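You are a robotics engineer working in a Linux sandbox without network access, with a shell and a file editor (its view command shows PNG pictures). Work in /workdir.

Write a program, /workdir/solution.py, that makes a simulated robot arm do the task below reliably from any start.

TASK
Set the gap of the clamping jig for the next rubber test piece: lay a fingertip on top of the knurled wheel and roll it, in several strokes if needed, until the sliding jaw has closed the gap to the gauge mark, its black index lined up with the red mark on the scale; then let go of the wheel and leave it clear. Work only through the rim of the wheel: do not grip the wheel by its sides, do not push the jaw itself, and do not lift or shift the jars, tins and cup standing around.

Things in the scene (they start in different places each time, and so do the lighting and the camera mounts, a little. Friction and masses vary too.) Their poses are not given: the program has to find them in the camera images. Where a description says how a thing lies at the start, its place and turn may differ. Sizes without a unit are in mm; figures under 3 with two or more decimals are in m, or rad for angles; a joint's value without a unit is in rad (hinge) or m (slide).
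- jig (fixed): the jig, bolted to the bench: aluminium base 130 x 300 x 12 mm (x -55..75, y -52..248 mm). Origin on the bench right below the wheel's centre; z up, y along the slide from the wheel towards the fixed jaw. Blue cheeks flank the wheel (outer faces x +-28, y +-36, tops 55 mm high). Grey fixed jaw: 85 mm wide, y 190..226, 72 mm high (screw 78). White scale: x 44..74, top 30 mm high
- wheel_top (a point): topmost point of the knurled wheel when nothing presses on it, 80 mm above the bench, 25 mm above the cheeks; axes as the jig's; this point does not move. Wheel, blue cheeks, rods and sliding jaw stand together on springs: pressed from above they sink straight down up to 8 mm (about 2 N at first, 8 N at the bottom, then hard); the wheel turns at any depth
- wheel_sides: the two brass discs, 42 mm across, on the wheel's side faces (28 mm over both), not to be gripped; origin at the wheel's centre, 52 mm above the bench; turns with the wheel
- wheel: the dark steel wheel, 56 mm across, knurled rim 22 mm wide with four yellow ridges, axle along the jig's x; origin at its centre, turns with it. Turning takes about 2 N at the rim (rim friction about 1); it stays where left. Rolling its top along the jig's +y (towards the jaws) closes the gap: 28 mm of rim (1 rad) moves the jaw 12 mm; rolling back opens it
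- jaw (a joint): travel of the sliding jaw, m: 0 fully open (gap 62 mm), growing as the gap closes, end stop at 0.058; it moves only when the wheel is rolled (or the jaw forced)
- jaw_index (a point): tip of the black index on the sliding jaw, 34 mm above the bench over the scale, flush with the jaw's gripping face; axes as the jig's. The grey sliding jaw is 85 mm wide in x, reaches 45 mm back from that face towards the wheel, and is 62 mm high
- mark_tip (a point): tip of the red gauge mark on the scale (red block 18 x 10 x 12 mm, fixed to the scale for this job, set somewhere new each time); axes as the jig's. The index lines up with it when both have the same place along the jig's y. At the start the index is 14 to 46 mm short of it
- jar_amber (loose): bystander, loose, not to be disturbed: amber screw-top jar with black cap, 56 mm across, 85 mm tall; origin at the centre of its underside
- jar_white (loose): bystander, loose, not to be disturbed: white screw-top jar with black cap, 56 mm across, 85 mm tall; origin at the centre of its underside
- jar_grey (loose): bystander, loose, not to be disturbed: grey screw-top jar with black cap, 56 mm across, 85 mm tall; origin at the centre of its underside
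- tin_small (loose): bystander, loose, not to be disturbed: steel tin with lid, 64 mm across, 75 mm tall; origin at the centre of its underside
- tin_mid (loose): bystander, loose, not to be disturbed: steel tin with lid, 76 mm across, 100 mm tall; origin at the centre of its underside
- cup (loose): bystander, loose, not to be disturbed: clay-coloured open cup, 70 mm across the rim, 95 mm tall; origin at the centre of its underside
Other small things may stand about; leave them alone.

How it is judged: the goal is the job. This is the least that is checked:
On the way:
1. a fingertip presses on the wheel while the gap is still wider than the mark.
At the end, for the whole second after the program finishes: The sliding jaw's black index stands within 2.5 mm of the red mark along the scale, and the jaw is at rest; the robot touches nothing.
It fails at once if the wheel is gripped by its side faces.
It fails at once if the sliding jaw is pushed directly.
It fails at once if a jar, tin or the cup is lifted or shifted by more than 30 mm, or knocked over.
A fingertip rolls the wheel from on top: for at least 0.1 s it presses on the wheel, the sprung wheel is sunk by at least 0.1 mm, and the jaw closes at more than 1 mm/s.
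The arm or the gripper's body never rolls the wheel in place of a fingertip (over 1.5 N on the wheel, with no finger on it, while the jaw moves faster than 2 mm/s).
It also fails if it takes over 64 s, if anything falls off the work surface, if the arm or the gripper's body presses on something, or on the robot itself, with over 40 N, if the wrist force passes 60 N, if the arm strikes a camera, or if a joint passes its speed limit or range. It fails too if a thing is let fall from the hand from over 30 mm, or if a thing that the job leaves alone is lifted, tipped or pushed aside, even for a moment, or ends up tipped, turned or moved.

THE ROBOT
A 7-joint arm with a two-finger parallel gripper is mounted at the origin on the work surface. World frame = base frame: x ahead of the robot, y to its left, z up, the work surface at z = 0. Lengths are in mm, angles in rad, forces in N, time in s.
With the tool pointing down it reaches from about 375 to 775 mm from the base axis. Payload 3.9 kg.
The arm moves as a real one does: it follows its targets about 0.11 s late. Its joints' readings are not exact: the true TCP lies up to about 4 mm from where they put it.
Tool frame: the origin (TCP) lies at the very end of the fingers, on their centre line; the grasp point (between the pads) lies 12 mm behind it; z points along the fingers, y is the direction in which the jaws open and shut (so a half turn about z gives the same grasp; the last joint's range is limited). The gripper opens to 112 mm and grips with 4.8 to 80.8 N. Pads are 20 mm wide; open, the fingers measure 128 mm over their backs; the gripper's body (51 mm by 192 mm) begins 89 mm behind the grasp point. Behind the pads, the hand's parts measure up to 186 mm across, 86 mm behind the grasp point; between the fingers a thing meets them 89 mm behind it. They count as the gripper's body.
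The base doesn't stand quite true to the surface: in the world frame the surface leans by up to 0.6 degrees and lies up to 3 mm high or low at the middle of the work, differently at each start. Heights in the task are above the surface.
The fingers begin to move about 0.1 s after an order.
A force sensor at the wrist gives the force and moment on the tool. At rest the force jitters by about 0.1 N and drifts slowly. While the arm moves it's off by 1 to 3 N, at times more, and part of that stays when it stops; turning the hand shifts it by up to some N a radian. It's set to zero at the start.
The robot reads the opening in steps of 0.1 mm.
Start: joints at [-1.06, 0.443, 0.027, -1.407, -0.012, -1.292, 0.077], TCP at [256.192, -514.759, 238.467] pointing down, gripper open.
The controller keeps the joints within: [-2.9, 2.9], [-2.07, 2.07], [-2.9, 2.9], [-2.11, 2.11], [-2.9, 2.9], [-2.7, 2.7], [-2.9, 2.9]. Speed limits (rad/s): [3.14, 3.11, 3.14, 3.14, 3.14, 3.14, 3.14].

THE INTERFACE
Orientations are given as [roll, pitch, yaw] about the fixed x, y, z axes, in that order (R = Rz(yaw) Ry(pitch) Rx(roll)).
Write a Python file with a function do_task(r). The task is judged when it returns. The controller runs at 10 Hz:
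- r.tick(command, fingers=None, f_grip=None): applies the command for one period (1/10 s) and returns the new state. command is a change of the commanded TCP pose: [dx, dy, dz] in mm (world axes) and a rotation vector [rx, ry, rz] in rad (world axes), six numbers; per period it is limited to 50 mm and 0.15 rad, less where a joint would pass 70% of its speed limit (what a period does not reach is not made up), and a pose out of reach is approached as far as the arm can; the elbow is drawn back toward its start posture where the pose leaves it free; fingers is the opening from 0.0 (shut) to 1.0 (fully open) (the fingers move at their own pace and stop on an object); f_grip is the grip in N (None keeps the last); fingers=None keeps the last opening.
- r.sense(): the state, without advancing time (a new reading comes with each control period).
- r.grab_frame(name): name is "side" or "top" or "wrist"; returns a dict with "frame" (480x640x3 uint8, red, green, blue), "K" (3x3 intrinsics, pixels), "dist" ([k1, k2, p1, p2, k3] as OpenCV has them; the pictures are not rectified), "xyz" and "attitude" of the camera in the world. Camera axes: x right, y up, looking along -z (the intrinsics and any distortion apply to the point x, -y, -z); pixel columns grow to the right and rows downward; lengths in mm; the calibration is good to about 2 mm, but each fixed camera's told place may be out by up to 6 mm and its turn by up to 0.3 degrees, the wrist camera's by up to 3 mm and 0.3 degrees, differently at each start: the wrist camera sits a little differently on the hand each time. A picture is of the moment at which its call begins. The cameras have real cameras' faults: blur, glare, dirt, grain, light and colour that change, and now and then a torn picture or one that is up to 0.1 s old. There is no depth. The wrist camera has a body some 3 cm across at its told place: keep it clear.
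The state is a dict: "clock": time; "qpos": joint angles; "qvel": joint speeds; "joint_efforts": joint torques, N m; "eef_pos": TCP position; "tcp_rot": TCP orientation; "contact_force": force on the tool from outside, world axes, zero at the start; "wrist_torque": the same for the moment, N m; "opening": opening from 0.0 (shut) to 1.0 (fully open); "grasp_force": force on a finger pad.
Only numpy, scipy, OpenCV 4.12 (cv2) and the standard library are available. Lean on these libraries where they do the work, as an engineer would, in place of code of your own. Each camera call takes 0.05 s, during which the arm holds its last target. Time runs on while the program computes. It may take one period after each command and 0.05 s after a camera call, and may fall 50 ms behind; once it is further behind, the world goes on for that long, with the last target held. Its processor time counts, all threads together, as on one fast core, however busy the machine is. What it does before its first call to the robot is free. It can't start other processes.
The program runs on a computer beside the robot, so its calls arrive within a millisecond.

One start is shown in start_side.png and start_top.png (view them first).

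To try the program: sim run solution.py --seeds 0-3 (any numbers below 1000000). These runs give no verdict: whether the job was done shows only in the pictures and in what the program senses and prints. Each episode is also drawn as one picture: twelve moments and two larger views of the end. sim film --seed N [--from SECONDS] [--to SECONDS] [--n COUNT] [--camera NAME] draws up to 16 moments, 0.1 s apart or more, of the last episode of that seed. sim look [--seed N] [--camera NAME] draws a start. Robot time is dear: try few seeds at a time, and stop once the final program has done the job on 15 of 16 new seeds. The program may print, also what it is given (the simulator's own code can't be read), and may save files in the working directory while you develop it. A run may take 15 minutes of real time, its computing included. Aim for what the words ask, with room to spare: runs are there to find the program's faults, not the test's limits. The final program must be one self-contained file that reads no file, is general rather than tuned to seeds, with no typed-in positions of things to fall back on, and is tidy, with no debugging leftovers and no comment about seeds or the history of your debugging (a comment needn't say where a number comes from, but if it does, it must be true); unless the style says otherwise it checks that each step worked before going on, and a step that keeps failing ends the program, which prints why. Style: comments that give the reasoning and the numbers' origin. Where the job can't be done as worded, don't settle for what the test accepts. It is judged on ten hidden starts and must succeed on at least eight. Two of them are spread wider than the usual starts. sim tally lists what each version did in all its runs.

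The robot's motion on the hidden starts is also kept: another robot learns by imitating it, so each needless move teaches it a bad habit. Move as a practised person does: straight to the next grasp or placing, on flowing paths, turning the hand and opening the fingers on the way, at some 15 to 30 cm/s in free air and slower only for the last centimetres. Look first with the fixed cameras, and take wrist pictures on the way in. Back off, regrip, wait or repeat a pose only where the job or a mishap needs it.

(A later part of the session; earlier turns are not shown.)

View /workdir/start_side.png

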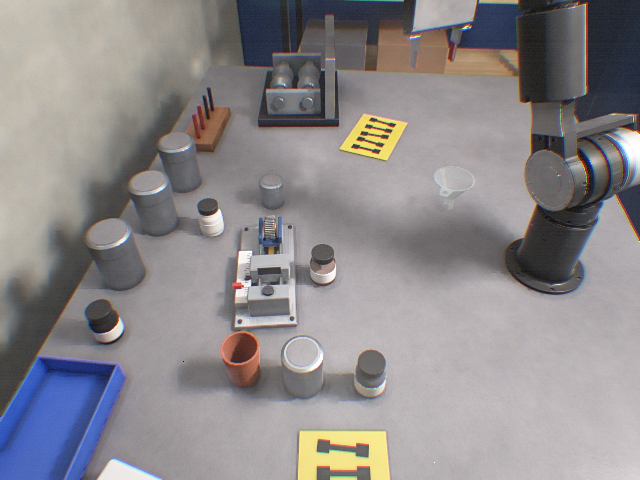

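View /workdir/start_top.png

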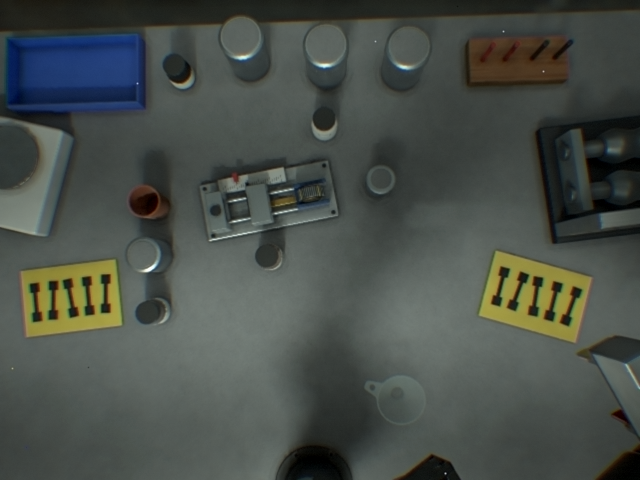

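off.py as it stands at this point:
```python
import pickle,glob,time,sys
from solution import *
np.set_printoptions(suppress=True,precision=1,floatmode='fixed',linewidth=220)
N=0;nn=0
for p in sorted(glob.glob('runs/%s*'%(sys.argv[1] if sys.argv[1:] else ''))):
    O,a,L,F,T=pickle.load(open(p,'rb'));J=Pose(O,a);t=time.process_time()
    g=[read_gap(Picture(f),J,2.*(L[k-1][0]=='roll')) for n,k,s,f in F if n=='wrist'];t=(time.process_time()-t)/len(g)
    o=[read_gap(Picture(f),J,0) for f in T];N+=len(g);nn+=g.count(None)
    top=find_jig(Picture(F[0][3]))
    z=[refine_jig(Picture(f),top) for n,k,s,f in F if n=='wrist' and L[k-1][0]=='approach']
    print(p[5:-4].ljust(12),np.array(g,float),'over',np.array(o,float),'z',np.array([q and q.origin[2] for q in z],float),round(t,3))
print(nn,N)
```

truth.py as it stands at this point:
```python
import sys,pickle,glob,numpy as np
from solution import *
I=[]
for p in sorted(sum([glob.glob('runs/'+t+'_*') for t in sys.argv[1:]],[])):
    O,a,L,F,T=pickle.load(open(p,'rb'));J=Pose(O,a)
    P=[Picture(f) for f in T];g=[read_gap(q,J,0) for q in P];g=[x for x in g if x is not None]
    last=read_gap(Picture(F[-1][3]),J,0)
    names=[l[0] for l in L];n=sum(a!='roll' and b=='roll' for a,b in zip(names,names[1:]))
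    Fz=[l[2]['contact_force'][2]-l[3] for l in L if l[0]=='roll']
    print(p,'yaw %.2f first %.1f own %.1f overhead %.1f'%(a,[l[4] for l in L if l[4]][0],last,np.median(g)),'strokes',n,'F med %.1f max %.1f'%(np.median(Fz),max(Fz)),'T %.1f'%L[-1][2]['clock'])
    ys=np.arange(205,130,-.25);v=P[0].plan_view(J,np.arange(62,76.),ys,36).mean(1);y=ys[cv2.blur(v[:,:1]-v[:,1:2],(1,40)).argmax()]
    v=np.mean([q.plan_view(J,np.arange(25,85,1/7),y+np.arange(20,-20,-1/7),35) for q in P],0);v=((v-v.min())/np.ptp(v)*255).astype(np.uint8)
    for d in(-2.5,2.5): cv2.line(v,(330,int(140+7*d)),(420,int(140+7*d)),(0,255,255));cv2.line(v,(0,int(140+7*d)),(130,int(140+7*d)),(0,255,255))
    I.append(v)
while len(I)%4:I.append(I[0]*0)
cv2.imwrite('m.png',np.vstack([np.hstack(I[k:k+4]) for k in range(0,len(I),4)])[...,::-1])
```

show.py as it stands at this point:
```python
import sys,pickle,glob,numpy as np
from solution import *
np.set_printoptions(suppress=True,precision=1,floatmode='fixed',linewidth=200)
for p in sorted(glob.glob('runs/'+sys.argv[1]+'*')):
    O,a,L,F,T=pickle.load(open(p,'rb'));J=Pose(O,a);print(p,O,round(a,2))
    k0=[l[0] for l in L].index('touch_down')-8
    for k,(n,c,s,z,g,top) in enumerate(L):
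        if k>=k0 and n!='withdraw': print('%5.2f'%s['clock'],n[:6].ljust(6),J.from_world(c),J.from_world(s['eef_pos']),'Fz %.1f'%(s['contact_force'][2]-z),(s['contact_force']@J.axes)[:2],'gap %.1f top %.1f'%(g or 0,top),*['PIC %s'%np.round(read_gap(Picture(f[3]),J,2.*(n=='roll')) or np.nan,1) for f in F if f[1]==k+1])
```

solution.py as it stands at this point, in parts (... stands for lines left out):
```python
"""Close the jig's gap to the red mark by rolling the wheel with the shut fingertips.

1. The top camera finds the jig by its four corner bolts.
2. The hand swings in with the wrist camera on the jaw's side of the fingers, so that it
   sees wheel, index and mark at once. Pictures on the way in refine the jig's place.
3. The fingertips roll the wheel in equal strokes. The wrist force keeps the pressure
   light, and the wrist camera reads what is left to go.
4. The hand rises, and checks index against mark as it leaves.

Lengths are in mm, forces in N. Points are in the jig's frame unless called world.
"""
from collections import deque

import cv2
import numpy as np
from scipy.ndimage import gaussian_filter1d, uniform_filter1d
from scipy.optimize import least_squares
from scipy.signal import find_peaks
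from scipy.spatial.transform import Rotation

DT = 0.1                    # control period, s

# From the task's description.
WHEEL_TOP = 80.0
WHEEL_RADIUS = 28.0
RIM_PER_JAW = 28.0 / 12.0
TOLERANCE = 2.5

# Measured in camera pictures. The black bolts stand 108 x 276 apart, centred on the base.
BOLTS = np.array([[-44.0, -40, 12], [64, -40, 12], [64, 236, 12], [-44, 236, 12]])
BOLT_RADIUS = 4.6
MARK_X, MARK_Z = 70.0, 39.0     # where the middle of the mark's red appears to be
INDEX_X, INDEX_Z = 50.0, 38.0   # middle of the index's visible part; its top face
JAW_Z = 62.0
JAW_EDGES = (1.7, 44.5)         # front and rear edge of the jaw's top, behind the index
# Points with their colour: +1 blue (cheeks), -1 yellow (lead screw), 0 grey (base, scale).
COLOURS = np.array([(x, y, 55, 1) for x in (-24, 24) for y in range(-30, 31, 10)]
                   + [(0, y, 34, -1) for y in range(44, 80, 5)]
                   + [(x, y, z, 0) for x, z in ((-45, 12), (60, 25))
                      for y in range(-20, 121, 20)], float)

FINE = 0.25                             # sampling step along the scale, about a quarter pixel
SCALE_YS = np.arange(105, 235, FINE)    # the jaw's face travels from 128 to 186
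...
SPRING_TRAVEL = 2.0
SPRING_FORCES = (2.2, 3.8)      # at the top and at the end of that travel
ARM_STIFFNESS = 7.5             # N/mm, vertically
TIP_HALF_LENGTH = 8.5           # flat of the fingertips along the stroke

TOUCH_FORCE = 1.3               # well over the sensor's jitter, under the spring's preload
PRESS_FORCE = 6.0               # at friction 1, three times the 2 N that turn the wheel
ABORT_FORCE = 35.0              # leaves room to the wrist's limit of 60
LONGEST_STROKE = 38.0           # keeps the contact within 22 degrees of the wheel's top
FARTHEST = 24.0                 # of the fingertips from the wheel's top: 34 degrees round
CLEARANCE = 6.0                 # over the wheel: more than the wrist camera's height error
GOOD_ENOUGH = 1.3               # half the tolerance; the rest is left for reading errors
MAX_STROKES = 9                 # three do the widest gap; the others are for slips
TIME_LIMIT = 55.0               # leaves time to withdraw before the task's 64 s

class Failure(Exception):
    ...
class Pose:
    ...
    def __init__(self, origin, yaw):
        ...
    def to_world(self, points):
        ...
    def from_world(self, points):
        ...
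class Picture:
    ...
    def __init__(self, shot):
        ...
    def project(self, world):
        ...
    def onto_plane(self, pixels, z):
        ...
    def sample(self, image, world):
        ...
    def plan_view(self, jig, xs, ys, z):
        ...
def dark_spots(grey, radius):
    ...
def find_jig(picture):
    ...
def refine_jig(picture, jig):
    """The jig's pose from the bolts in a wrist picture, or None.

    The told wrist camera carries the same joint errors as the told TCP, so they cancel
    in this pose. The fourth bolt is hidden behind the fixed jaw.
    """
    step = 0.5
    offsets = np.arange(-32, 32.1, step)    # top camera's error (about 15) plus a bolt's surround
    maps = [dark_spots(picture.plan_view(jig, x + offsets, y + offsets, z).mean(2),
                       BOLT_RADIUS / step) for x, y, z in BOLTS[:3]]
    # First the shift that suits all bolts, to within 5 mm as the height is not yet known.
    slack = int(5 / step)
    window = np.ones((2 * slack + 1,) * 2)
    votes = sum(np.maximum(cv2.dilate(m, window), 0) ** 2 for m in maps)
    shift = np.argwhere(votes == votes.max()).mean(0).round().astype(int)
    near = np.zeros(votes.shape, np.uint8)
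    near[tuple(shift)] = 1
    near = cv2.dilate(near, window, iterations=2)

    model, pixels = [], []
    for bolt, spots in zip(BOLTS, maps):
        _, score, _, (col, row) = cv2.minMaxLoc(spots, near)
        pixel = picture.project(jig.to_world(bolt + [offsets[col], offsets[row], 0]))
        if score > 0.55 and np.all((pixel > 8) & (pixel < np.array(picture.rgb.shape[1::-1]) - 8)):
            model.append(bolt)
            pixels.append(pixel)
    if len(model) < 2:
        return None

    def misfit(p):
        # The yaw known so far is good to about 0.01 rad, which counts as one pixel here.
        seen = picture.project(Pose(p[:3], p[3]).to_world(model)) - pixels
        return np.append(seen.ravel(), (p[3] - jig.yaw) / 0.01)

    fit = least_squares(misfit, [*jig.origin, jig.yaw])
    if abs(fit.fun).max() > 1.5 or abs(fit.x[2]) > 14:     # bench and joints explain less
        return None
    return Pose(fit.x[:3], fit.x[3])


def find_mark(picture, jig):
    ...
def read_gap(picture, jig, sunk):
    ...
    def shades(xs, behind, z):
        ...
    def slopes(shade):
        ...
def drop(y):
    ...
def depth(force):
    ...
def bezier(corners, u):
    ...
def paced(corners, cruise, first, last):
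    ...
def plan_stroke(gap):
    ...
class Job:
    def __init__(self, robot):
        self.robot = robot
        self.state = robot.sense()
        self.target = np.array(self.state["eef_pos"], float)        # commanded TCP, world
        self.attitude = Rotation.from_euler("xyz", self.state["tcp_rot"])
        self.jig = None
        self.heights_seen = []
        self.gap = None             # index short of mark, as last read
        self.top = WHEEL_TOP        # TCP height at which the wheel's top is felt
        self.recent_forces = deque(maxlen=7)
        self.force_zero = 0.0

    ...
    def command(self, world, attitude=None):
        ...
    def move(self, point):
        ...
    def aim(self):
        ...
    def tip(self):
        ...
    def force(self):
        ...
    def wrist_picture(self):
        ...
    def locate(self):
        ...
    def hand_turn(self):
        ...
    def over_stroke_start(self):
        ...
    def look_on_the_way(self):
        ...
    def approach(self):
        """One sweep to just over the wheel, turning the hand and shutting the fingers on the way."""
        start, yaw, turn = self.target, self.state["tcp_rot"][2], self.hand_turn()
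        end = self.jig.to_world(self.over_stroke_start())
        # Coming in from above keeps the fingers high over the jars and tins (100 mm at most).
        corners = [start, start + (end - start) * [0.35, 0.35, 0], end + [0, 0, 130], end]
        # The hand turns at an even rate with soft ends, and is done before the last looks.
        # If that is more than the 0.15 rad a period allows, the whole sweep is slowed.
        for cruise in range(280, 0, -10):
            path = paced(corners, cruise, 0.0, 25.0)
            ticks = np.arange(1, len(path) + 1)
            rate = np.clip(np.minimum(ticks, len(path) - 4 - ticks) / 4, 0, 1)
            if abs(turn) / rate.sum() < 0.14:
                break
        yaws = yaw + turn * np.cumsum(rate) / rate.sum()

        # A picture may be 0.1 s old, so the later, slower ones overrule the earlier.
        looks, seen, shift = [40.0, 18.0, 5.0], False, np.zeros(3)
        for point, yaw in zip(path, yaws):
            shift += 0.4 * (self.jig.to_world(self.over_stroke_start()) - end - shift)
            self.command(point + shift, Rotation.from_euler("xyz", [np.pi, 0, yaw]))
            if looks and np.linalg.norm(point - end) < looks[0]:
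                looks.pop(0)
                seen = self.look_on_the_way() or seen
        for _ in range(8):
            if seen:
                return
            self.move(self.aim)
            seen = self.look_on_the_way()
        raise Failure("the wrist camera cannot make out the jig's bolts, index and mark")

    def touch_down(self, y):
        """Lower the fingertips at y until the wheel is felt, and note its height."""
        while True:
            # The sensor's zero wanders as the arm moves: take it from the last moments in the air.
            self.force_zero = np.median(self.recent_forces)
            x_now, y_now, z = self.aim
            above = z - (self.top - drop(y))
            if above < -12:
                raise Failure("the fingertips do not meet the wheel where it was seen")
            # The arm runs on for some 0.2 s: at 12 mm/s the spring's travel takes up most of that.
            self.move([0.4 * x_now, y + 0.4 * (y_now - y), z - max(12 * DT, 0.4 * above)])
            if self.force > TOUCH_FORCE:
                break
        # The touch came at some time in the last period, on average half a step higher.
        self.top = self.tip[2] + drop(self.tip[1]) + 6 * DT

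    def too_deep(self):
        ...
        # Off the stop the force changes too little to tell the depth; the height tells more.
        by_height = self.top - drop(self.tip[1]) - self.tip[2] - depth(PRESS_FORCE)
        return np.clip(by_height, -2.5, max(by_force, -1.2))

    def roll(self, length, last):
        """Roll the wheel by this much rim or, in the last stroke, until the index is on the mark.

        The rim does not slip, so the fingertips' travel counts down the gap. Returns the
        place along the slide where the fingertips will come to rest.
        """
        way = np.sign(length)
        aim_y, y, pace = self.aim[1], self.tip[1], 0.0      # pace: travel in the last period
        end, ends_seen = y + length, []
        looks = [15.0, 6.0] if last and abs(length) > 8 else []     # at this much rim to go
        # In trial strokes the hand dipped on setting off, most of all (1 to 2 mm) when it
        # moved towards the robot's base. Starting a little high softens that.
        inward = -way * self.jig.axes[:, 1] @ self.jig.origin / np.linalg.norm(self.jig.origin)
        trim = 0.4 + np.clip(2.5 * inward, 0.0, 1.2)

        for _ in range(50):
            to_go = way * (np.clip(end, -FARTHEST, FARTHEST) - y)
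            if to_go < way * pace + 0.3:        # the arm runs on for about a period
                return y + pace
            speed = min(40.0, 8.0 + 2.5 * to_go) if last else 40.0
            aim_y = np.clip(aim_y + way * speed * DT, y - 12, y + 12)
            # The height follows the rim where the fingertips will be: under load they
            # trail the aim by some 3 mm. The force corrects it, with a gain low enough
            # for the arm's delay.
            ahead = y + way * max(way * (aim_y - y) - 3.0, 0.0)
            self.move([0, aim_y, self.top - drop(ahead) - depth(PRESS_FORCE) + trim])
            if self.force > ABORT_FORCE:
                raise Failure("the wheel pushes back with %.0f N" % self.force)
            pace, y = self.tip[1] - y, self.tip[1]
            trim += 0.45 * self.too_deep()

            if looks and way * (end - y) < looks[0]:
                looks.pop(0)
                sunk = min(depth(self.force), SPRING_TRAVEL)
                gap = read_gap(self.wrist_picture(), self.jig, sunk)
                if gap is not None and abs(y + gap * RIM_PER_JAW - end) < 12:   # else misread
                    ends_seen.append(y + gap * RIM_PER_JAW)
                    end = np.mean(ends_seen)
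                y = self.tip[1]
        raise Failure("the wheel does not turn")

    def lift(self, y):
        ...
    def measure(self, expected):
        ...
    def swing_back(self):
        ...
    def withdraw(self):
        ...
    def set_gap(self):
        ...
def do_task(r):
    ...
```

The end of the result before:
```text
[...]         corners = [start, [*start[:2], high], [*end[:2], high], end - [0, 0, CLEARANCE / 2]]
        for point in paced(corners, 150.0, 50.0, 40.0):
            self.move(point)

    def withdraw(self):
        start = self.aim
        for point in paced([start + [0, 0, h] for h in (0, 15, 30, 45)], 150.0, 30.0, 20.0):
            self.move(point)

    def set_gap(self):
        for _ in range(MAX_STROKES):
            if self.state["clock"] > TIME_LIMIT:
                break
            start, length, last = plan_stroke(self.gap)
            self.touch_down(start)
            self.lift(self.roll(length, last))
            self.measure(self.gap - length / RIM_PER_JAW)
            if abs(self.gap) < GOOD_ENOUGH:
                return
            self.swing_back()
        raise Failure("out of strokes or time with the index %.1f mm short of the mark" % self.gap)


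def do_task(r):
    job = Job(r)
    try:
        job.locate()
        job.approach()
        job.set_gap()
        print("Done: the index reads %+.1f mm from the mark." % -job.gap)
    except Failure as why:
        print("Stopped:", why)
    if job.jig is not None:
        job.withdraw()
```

```bash
cd /workdir; python3 off.py over; python3 off.py under; cat > v.py <<'E'
import sys,pickle,glob,numpy as np
from solution import *
I=[]
for t,ks in(('over',(-5,-4,-3,-1)),('under',(-3,-2,-1)),('d_568',(3,))):
    O,a,L,F,T=pickle.load(open(glob.glob('runs/'+t+'*')[0],'rb'));J=Pose(O,a)
    for k in ks:
        P=Picture(F[k][3]);v=P.plan_view(J,np.arange(-50,85,1/3.4),np.arange(200,70,-1/3.4),40);v=(((v-v.min())/np.ptp(v))**.7*255).astype(np.uint8)
        cv2.putText(v,'%s %s'%(t,read_gap(P,J,2.*(L[F[k][1]-1][0]=='roll'))),(5,20),0,.6,(255,255,0));I.append(v)
cv2.imwrite('m.png',np.vstack([np.hstack(I[k:k+4]) for k in range(0,len(I),4)])[...,::-1])
E
python3 v.py
```

View /workdir/m.png

```text
over_472_-83 [25.8 25.2 25.2 11.6  8.1  nan -0.4 -0.6] over [-0.9 -0.6 -0.3 -0.7] z [1.5 2.6 1.3] 0.011
1 8
under_427_-27 [40.4 40.3 40.7 25.1 12.4  5.3  3.6  2.3  2.7 -0.6 -2.1 -0.5] over [-0.1 -0.4 -0.2 -0.7] z [-4.5 -4.1 -2.5] 0.01
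0 12
```

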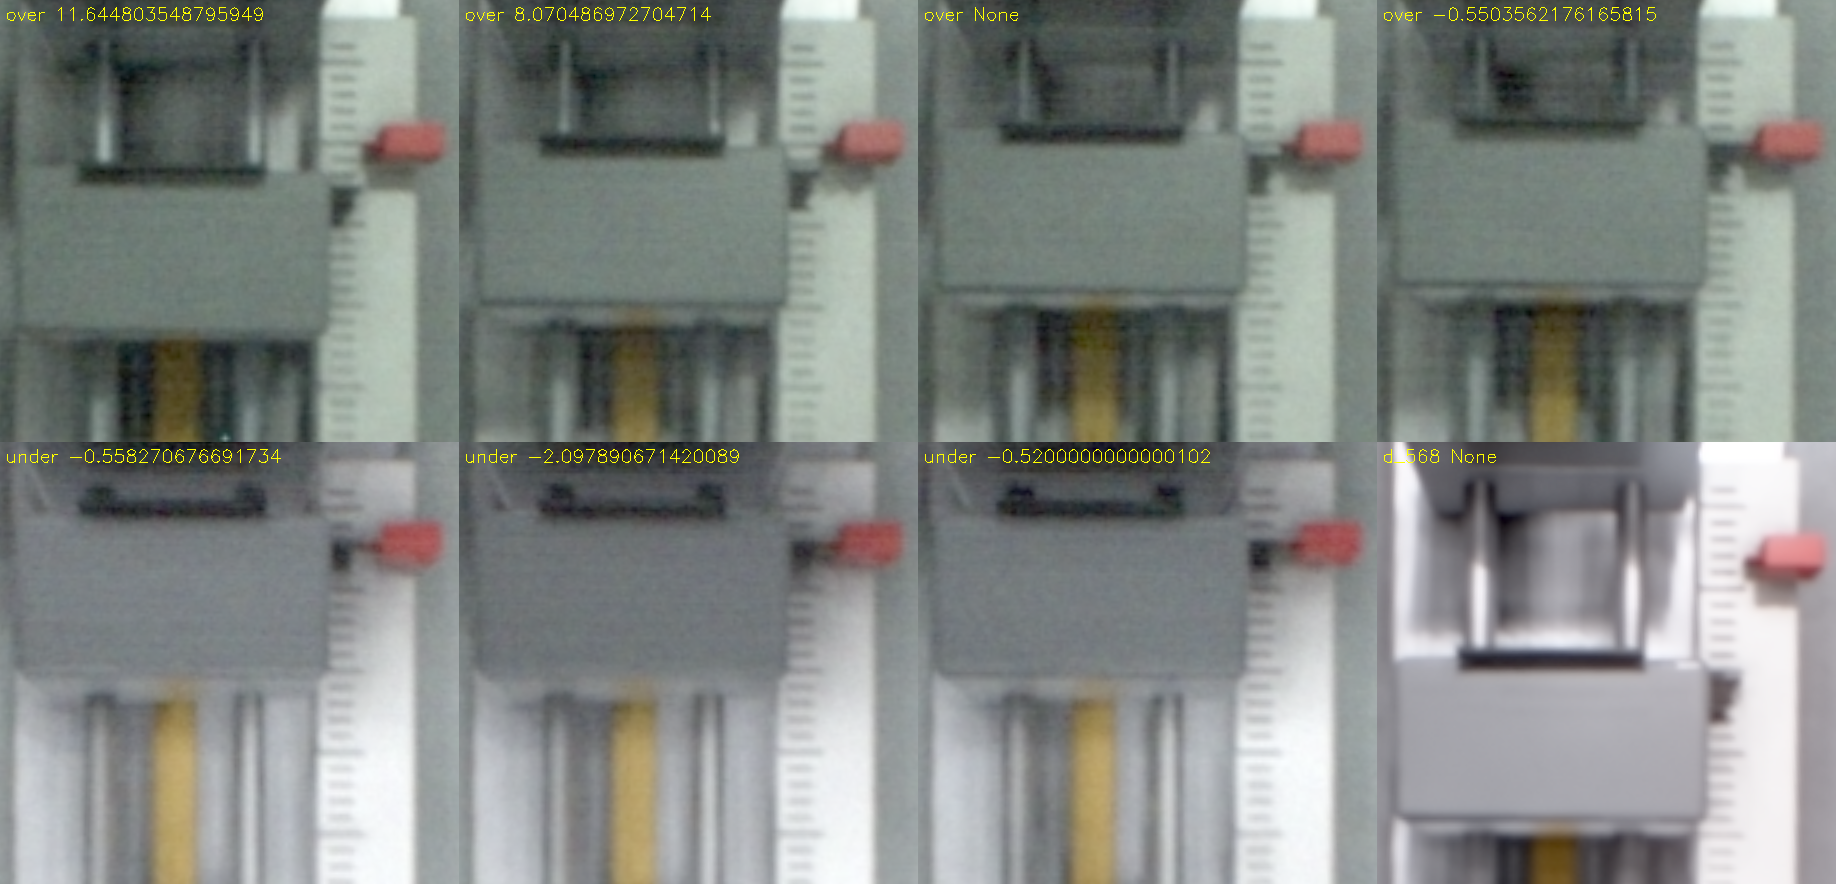

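```bash
cd /workdir; python3 - <<'E'
s=open('solution.py').read()
def rep(a,b):
    global s
    assert s.count(a)==1,a
    s=s.replace(a,b)
rep("        end, ends_seen = y + length, []\n","        end = y + length\n        ends = [end]                # as planned, and as each look on the way has it\n")
rep('''                    ends_seen.append(y + gap * RIM_PER_JAW)
                    end = np.mean(ends_seen)
''','''                    ends.append(y + gap * RIM_PER_JAW)
                    end = np.median(ends)       # outvotes a picture that is 0.1 s old
''')
rep("The rim does not slip, so the fingertips' travel counts down the gap. Returns the\n        place","While the rim holds, the fingertips' travel counts down the gap. Returns the\n        place")
rep("in equal strokes. The wrist force keeps the pressure\n   light,","in one to three strokes. The wrist force keeps the\n   pressure light,")
rep("JAW_Z = 62.0\n","");rep("TOLERANCE = 2.5\n","JAW_Z = 62.0\nTOLERANCE = 2.5\n")
rep("    offsets = np.arange(-32, 32.1, step)    # top camera's error (about 15) plus a bolt's surround\n","    offsets = np.arange(-32, 32.1, step)    # room for the top camera's error and a whole bolt\n")
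rep('''    if abs(fit.fun).max() > 1.5 or abs(fit.x[2]) > 14:     # bench and joints explain less
''','''    # The errors of bench, joints and camera mount add up to less than 14 mm in height.
    if abs(fit.fun).max() > 1.5 or abs(fit.x[2]) > 14:
''')
rep('''        for _ in range(8):
            if seen:
                return
            self.move(self.aim)
            seen = self.look_on_the_way()
        raise Failure("the wrist camera cannot''','''        if not seen and not any(self.look_on_the_way() for _ in range(10)):
            raise Failure("the wrist camera cannot''')
rep("        self.heights_seen = []\n","        self.heights_seen = []      # of the jig's origin, by the wrist camera\n")
rep('''        self.top = self.tip[2] + drop(self.tip[1]) + 6 * DT''','''        self.top = self.tip[2] + drop(self.tip[1]) + LANDING_SPEED * DT / 2''')
rep('''            # The arm runs on for some 0.2 s: at 12 mm/s the spring's travel takes up most of that.
            self.move([0.4 * x_now, y + 0.4 * (y_now - y), z - max(12 * DT, 0.4 * above)])''','''            self.move([0.4 * x_now, y + 0.4 * (y_now - y), z - max(LANDING_SPEED * DT, 0.4 * above)])''')
rep("LONGEST_STROKE = 38.0 ","LANDING_SPEED = 12.0            # mm/s; the arm runs on for 0.2 s, about the spring's travel\nROLLING_SPEED = 40.0            # mm/s; gives the force control some ten periods a stroke\nLONGEST_STROKE = 38.0 ")
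rep("min(40.0, 8.0 + 2.5 * to_go) if last else 40.0","min(ROLLING_SPEED, 8.0 + 2.5 * to_go) if last else ROLLING_SPEED")
rep("# keeps the contact within 22 degrees of","# keeps the contact within some 25 degrees of")
open('solution.py','w').write(s)
E
(cat solution.py; echo "TAG='rev';CHECK=1"; cat wrap.txt; cat <<E
_roll=Job.roll
def roll(self,length,last):
    if last and not hasattr(self,'once'):
        self.once=1;return _roll(self,length+7,False)
    return _roll(self,length,last)
Job.roll=roll
E
) > dev.py; sim run dev.py --seeds 31 | grep -v drawn; python3 truth.py rev; python3 show.py rev | tail -20|cut -c1-120
```

```text
seed 31: ran (11.7 s)
  peaks (forces smoothed over 0.04 s; joint_speed as a share of its limit): {'wrist_N': 10.05, 'joint_speed': 0.3}
  printed:
    Done: the index reads -0.9 mm from the mark.
    T 9.1
1 run
runs/rev_475_-89.pkl yaw -0.03 first 18.3 own 1.1 overhead 0.5 strokes 3 F med 3.1 max 10.1 T 9.1
 6.25 lift   [-0.0 17.6 81.4] [ 1.5 18.3 75.7] Fz 2.0 [-1.0 -2.8] gap 7.2 top 78.2
 6.35 lift   [-0.0 17.6 85.4] [-3.2 18.3 77.0] Fz -0.7 [-4.7 -3.1] gap 7.2 top 78.2
 6.45 lift   [-0.0 17.6 89.4] [-2.4 17.7 82.2] Fz 0.2 [-4.3 -2.7] gap 7.2 top 78.2 PIC -2.2 PIC -0.9 PIC -2.1
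 6.70 swing_ [-0.0  9.5 86.1] [-0.1 17.2 89.4] Fz 0.2 [-4.2 -2.7] gap -2.1 top 78.2
 6.80 swing_ [ 0.0  3.4 84.2] [-0.3 12.9 89.6] Fz -0.2 [-4.4 -2.7] gap -2.1 top 78.2
 6.90 swing_ [-0.0  0.5 81.2] [ 0.4  5.7 87.8] Fz -0.0 [-3.9 -3.6] gap -2.1 top 78.2
 7.00 touch_ [-0.0  0.5 80.0] [ 0.3  1.6 84.1] Fz -0.3 [-4.7 -3.1] gap -2.1 top 78.2
 7.10 touch_ [-0.0  0.5 78.8] [ 0.3  0.4 81.6] Fz 0.1 [-4.2 -2.8] gap -2.1 top 78.2
 7.20 touch_ [-0.0  0.5 77.6] [ 0.3 -0.7 80.0] Fz 0.6 [-3.9 -2.9] gap -2.1 top 78.2
 7.30 touch_ [-0.0  0.5 76.4] [ 0.4 -1.9 78.7] Fz 0.4 [-4.1 -3.1] gap -2.1 top 78.2
 7.40 touch_ [-0.0  0.5 75.2] [ 0.5 -2.3 77.6] Fz 2.4 [-4.5 -3.5] gap -2.1 top 78.2
 7.50 roll   [ 0.0 -1.6 76.3] [ 0.5 -2.3 76.7] Fz 3.1 [-4.1 -3.8] gap -2.1 top 78.2
 7.60 roll   [-0.0 -3.6 75.8] [ 0.4 -2.4 76.6] Fz 3.5 [-1.6 -1.2] gap -2.1 top 78.2
 7.70 roll   [-0.0 -5.6 75.4] [ 0.4 -3.2 76.4] Fz 3.5 [-2.4 -1.1] gap -2.1 top 78.2
 7.80 roll   [-0.0 -7.4 75.1] [ 0.4 -4.5 76.0] Fz 4.2 [-2.5 -1.2] gap -2.1 top 78.2
 7.90 roll   [-0.0 -8.9 75.0] [ 0.6 -5.7 75.8] Fz 9.2 [-4.9 -0.4] gap -2.1 top 78.2
 8.00 roll   [  0.0 -10.1  75.2] [ 0.6 -6.7 75.8] Fz 10.1 [-5.9 -0.3] gap -2.1 top 78.2
 8.10 lift   [ 0.0 -7.7 79.2] [ 0.6 -7.6 76.0] Fz 3.8 [-5.1 -0.9] gap -2.1 top 78.2
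 8.20 lift   [ 0.0 -7.7 83.2] [ 0.4 -8.3 77.0] Fz 2.6 [-2.2 -1.5] gap -2.1 top 78.2
 8.30 lift   [ 0.0 -7.7 87.2] [-1.2 -8.9 79.8] Fz 0.2 [-4.9 -2.9] gap -2.1 top 78.2 PIC 0.8 PIC 1.1
```

```bash
cd /workdir; sim run solution.py --seeds 100-115 > final.log; grep -v -e drawn -e printed final.log | paste - - - | sed 's/peaks (forces[^{]*//'; grep drawn final.log | awk '{print $NF}' > films.txt; python3 -c "
import cv2,numpy as np
I=[]
for p in open('films.txt').read().split():
    m=cv2.imread(p);c=cv2.resize(m[690:960,225:405],None,fx=2.6,fy=2.6,interpolation=cv2.INTER_CUBIC)[60:510];cv2.putText(c,p.split('_')[-1][:-4],(5,25),0,.8,(0,255,255),2);I.append(c)
cv2.imwrite('m.png',np.vstack([np.hstack(I[k:k+4]) for k in range(0,16,4)]))"; head -1 films.txt
```

View /workdir/m.png

```text
seed 100: ran (10.96 s, 0.06 s of it while the program computed)	  {'wrist_N': 12.8, 'joint_speed': 0.2}	    Done: the index reads -0.3 mm from the mark.
seed 101: ran (9.4 s, 0.05 s of it while the program computed)	  {'wrist_N': 18.36, 'joint_speed': 0.32}	    Done: the index reads -0.3 mm from the mark.
seed 102: ran (8.42 s, 0.07 s of it while the program computed)	  {'wrist_N': 10.2, 'joint_speed': 0.3}	    Done: the index reads -0.0 mm from the mark.
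seed 103: ran (8.92 s, 0.07 s of it while the program computed)	  {'wrist_N': 10.72, 'joint_speed': 0.31}	    Done: the index reads -0.5 mm from the mark.
seed 104: ran (9.2 s, 0.05 s of it while the program computed)	  {'wrist_N': 14.82, 'joint_speed': 0.25}	    Done: the index reads +0.4 mm from the mark.
seed 105: ran (9.61 s, 0.06 s of it while the program computed)	  {'wrist_N': 12.0, 'joint_speed': 0.22}	    Done: the index reads -0.3 mm from the mark.
seed 106: ran (8.52 s, 0.07 s of it while the program computed)	  {'wrist_N': 12.84, 'joint_speed': 0.28}	    Done: the index reads +0.1 mm from the mark.
seed 107: ran (6.85 s, 0.05 s of it while the program computed)	  {'wrist_N': 15.13, 'joint_speed': 0.3}	    Done: the index reads -1.0 mm from the mark.
seed 108: ran (6.77 s, 0.07 s of it while the program computed)	  {'wrist_N': 13.32, 'joint_speed': 0.28}	    Done: the index reads +0.3 mm from the mark.
seed 109: ran (9.55 s)	  {'wrist_N': 11.53, 'joint_speed': 0.27}	    Done: the index reads +1.2 mm from the mark.
seed 110: ran (11.37 s, 0.07 s of it while the program computed)	  {'wrist_N': 10.8, 'joint_speed': 0.26}	    Done: the index reads +0.5 mm from the mark.
seed 111: ran (10.61 s, 0.06 s of it while the program computed)	  {'wrist_N': 23.05, 'joint_speed': 0.3}	    Done: the index reads -0.0 mm from the mark.
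seed 112: ran (10.9 s)	  {'wrist_N': 14.48, 'joint_speed': 0.23}	    Done: the index reads +0.3 mm from the mark.
seed 113: ran (10.55 s)	  {'wrist_N': 17.02, 'joint_speed': 0.31}	    Done: the index reads -0.5 mm from the mark.
seed 114: ran (10.97 s, 0.07 s of it while the program computed)	  {'wrist_N': 13.46, 'joint_speed': 0.32}	    Done: the index reads -0.4 mm from the mark.
seed 115: ran (9.11 s, 0.06 s of it while the program computed)	  {'wrist_N': 14.61, 'joint_speed': 0.3}	    Done: the index reads -0.6 mm from the mark.
16 run		
/workdir/pics/film_59_100.png
```

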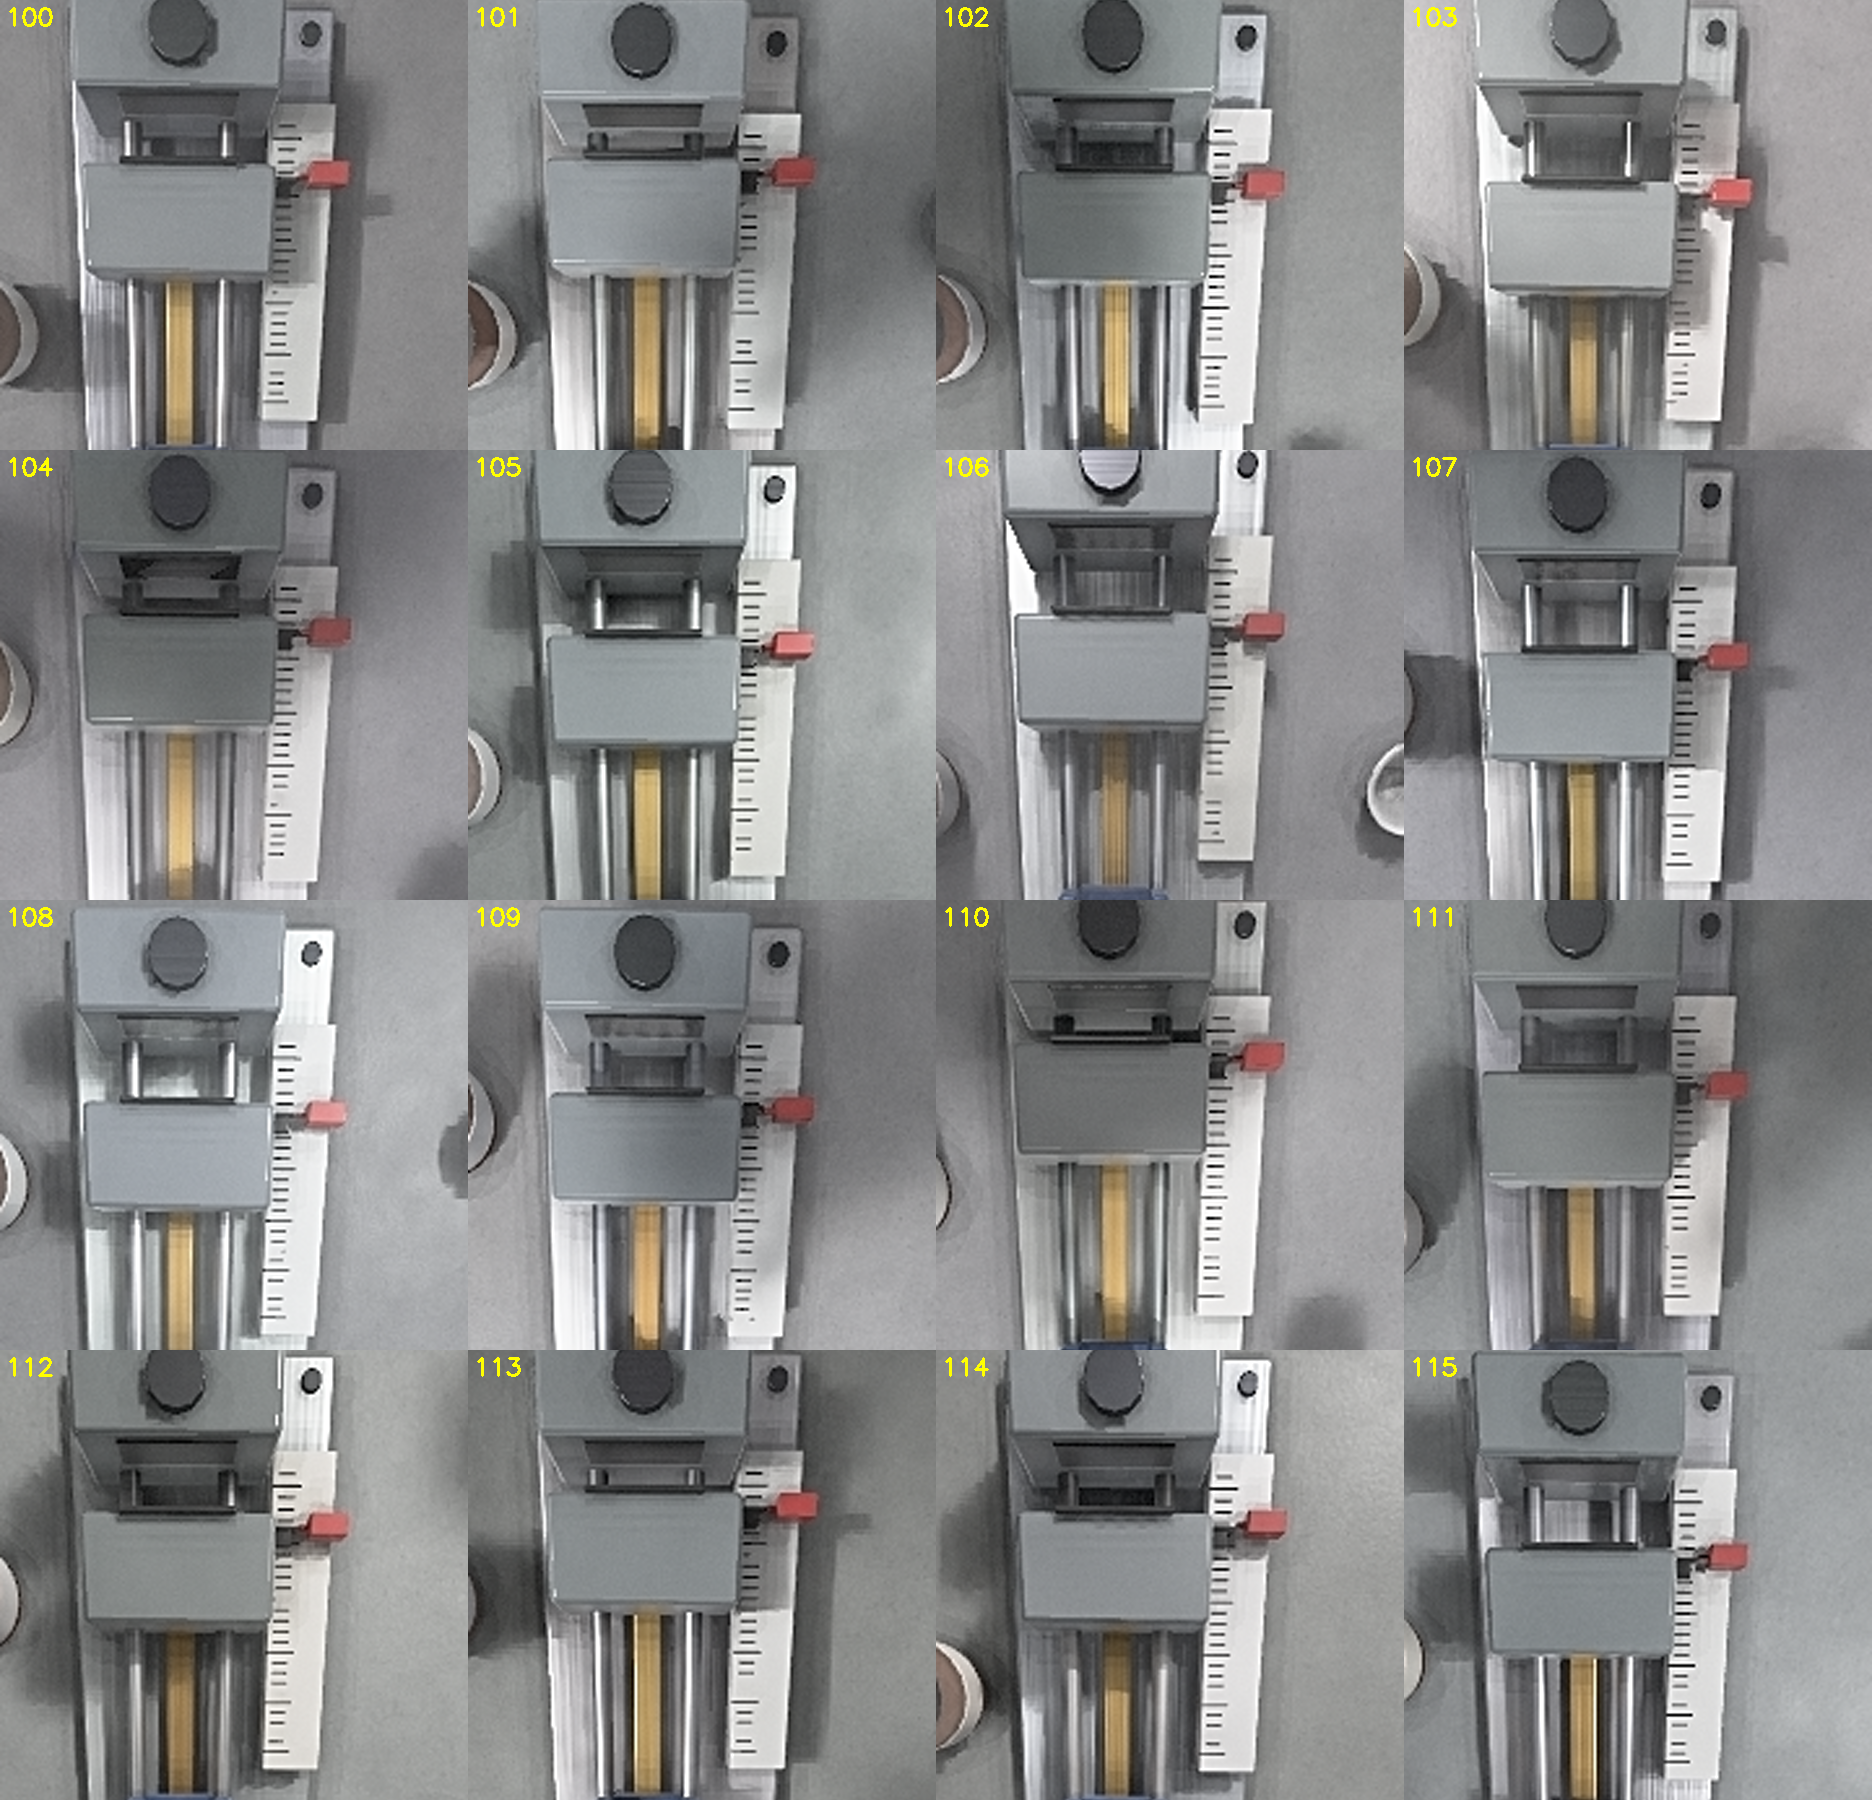

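```bash
cd /workdir; sim tally solution.py | tail -22; grep 111 films.txt; cp $(grep _111 films.txt) m.png; python3 -m pyflakes solution.py 2>&1 | head -3; grep -n -i -e seed -e 'open(' solution.py
```

View /workdir/m.png

```text
version 1, cap.py: 1 runs, on seeds 1; peak wrist force 0 N, highest fall 0 mm, largest shift of a thing to be left alone 0 mm
version 2, cap.py: 11 runs, on seeds 2-12; peak wrist force 0 N, highest fall 0 mm, largest shift of a thing to be left alone 0 mm
version 3, p1.py: 1 runs, on seeds 1; peak wrist force 18 N, highest fall 0 mm, largest shift of a thing to be left alone 0 mm
version 4, p2.py: 4 runs, on seeds 1,8-9,11; peak wrist force 30 N, highest fall 0 mm, largest shift of a thing to be left alone 0 mm
version 5, dev.py: 3 runs, on seeds 1,7,11; peak wrist force 24 N, highest fall 0 mm, largest shift of a thing to be left alone 0 mm
version 6, dev.py: 4 runs, on seeds 7-9,13; peak wrist force 17 N, highest fall 0 mm, largest shift of a thing to be left alone 0 mm
version 7, dev.py: 8 runs, on seeds 9,14-20; peak wrist force 13 N, highest fall 0 mm, largest shift of a thing to be left alone 0 mm
version 8, dev.py: 8 runs, on seeds 21-28; peak wrist force 20 N, highest fall 0 mm, largest shift of a thing to be left alone 0 mm
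version 9, dev.py: 1 runs, on seeds 29; peak wrist force 12 N, highest fall 0 mm, largest shift of a thing to be left alone 0 mm
version 10, dev.py: 1 runs, on seeds 30; peak wrist force 18 N, highest fall 0 mm, largest shift of a thing to be left alone 0 mm
version 11, dev.py: 1 runs, on seeds 31; peak wrist force 10 N, highest fall 0 mm, largest shift of a thing to be left alone 0 mm
version 12, solution.py as it stands: 16 runs, on seeds 100-115; peak wrist force 23 N, highest fall 0 mm, largest shift of a thing to be left alone 0 mm
/workdir/pics/film_59_111.png
```

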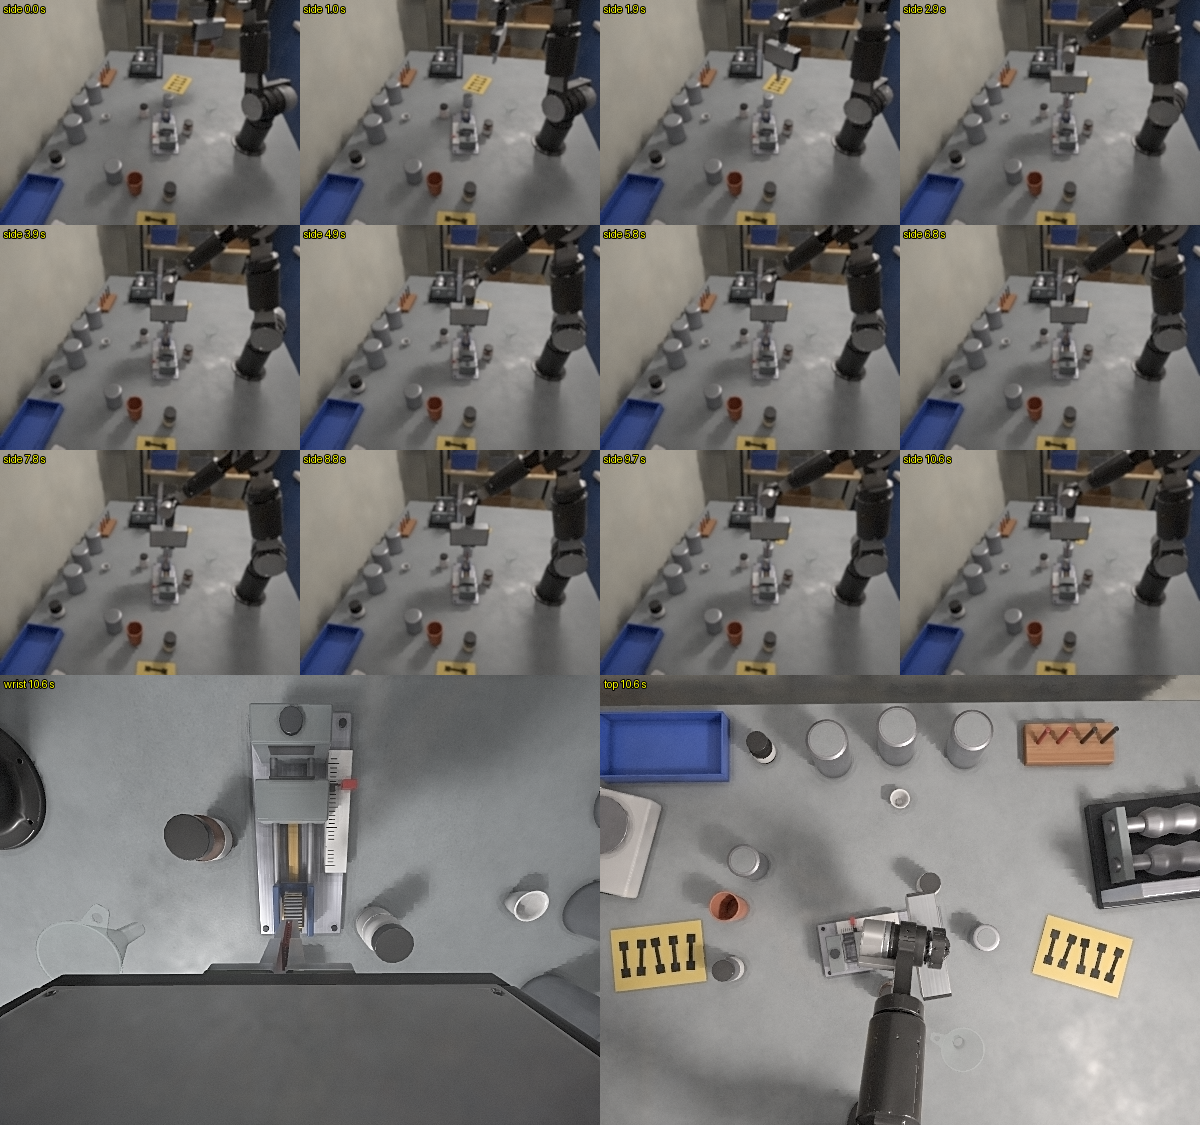

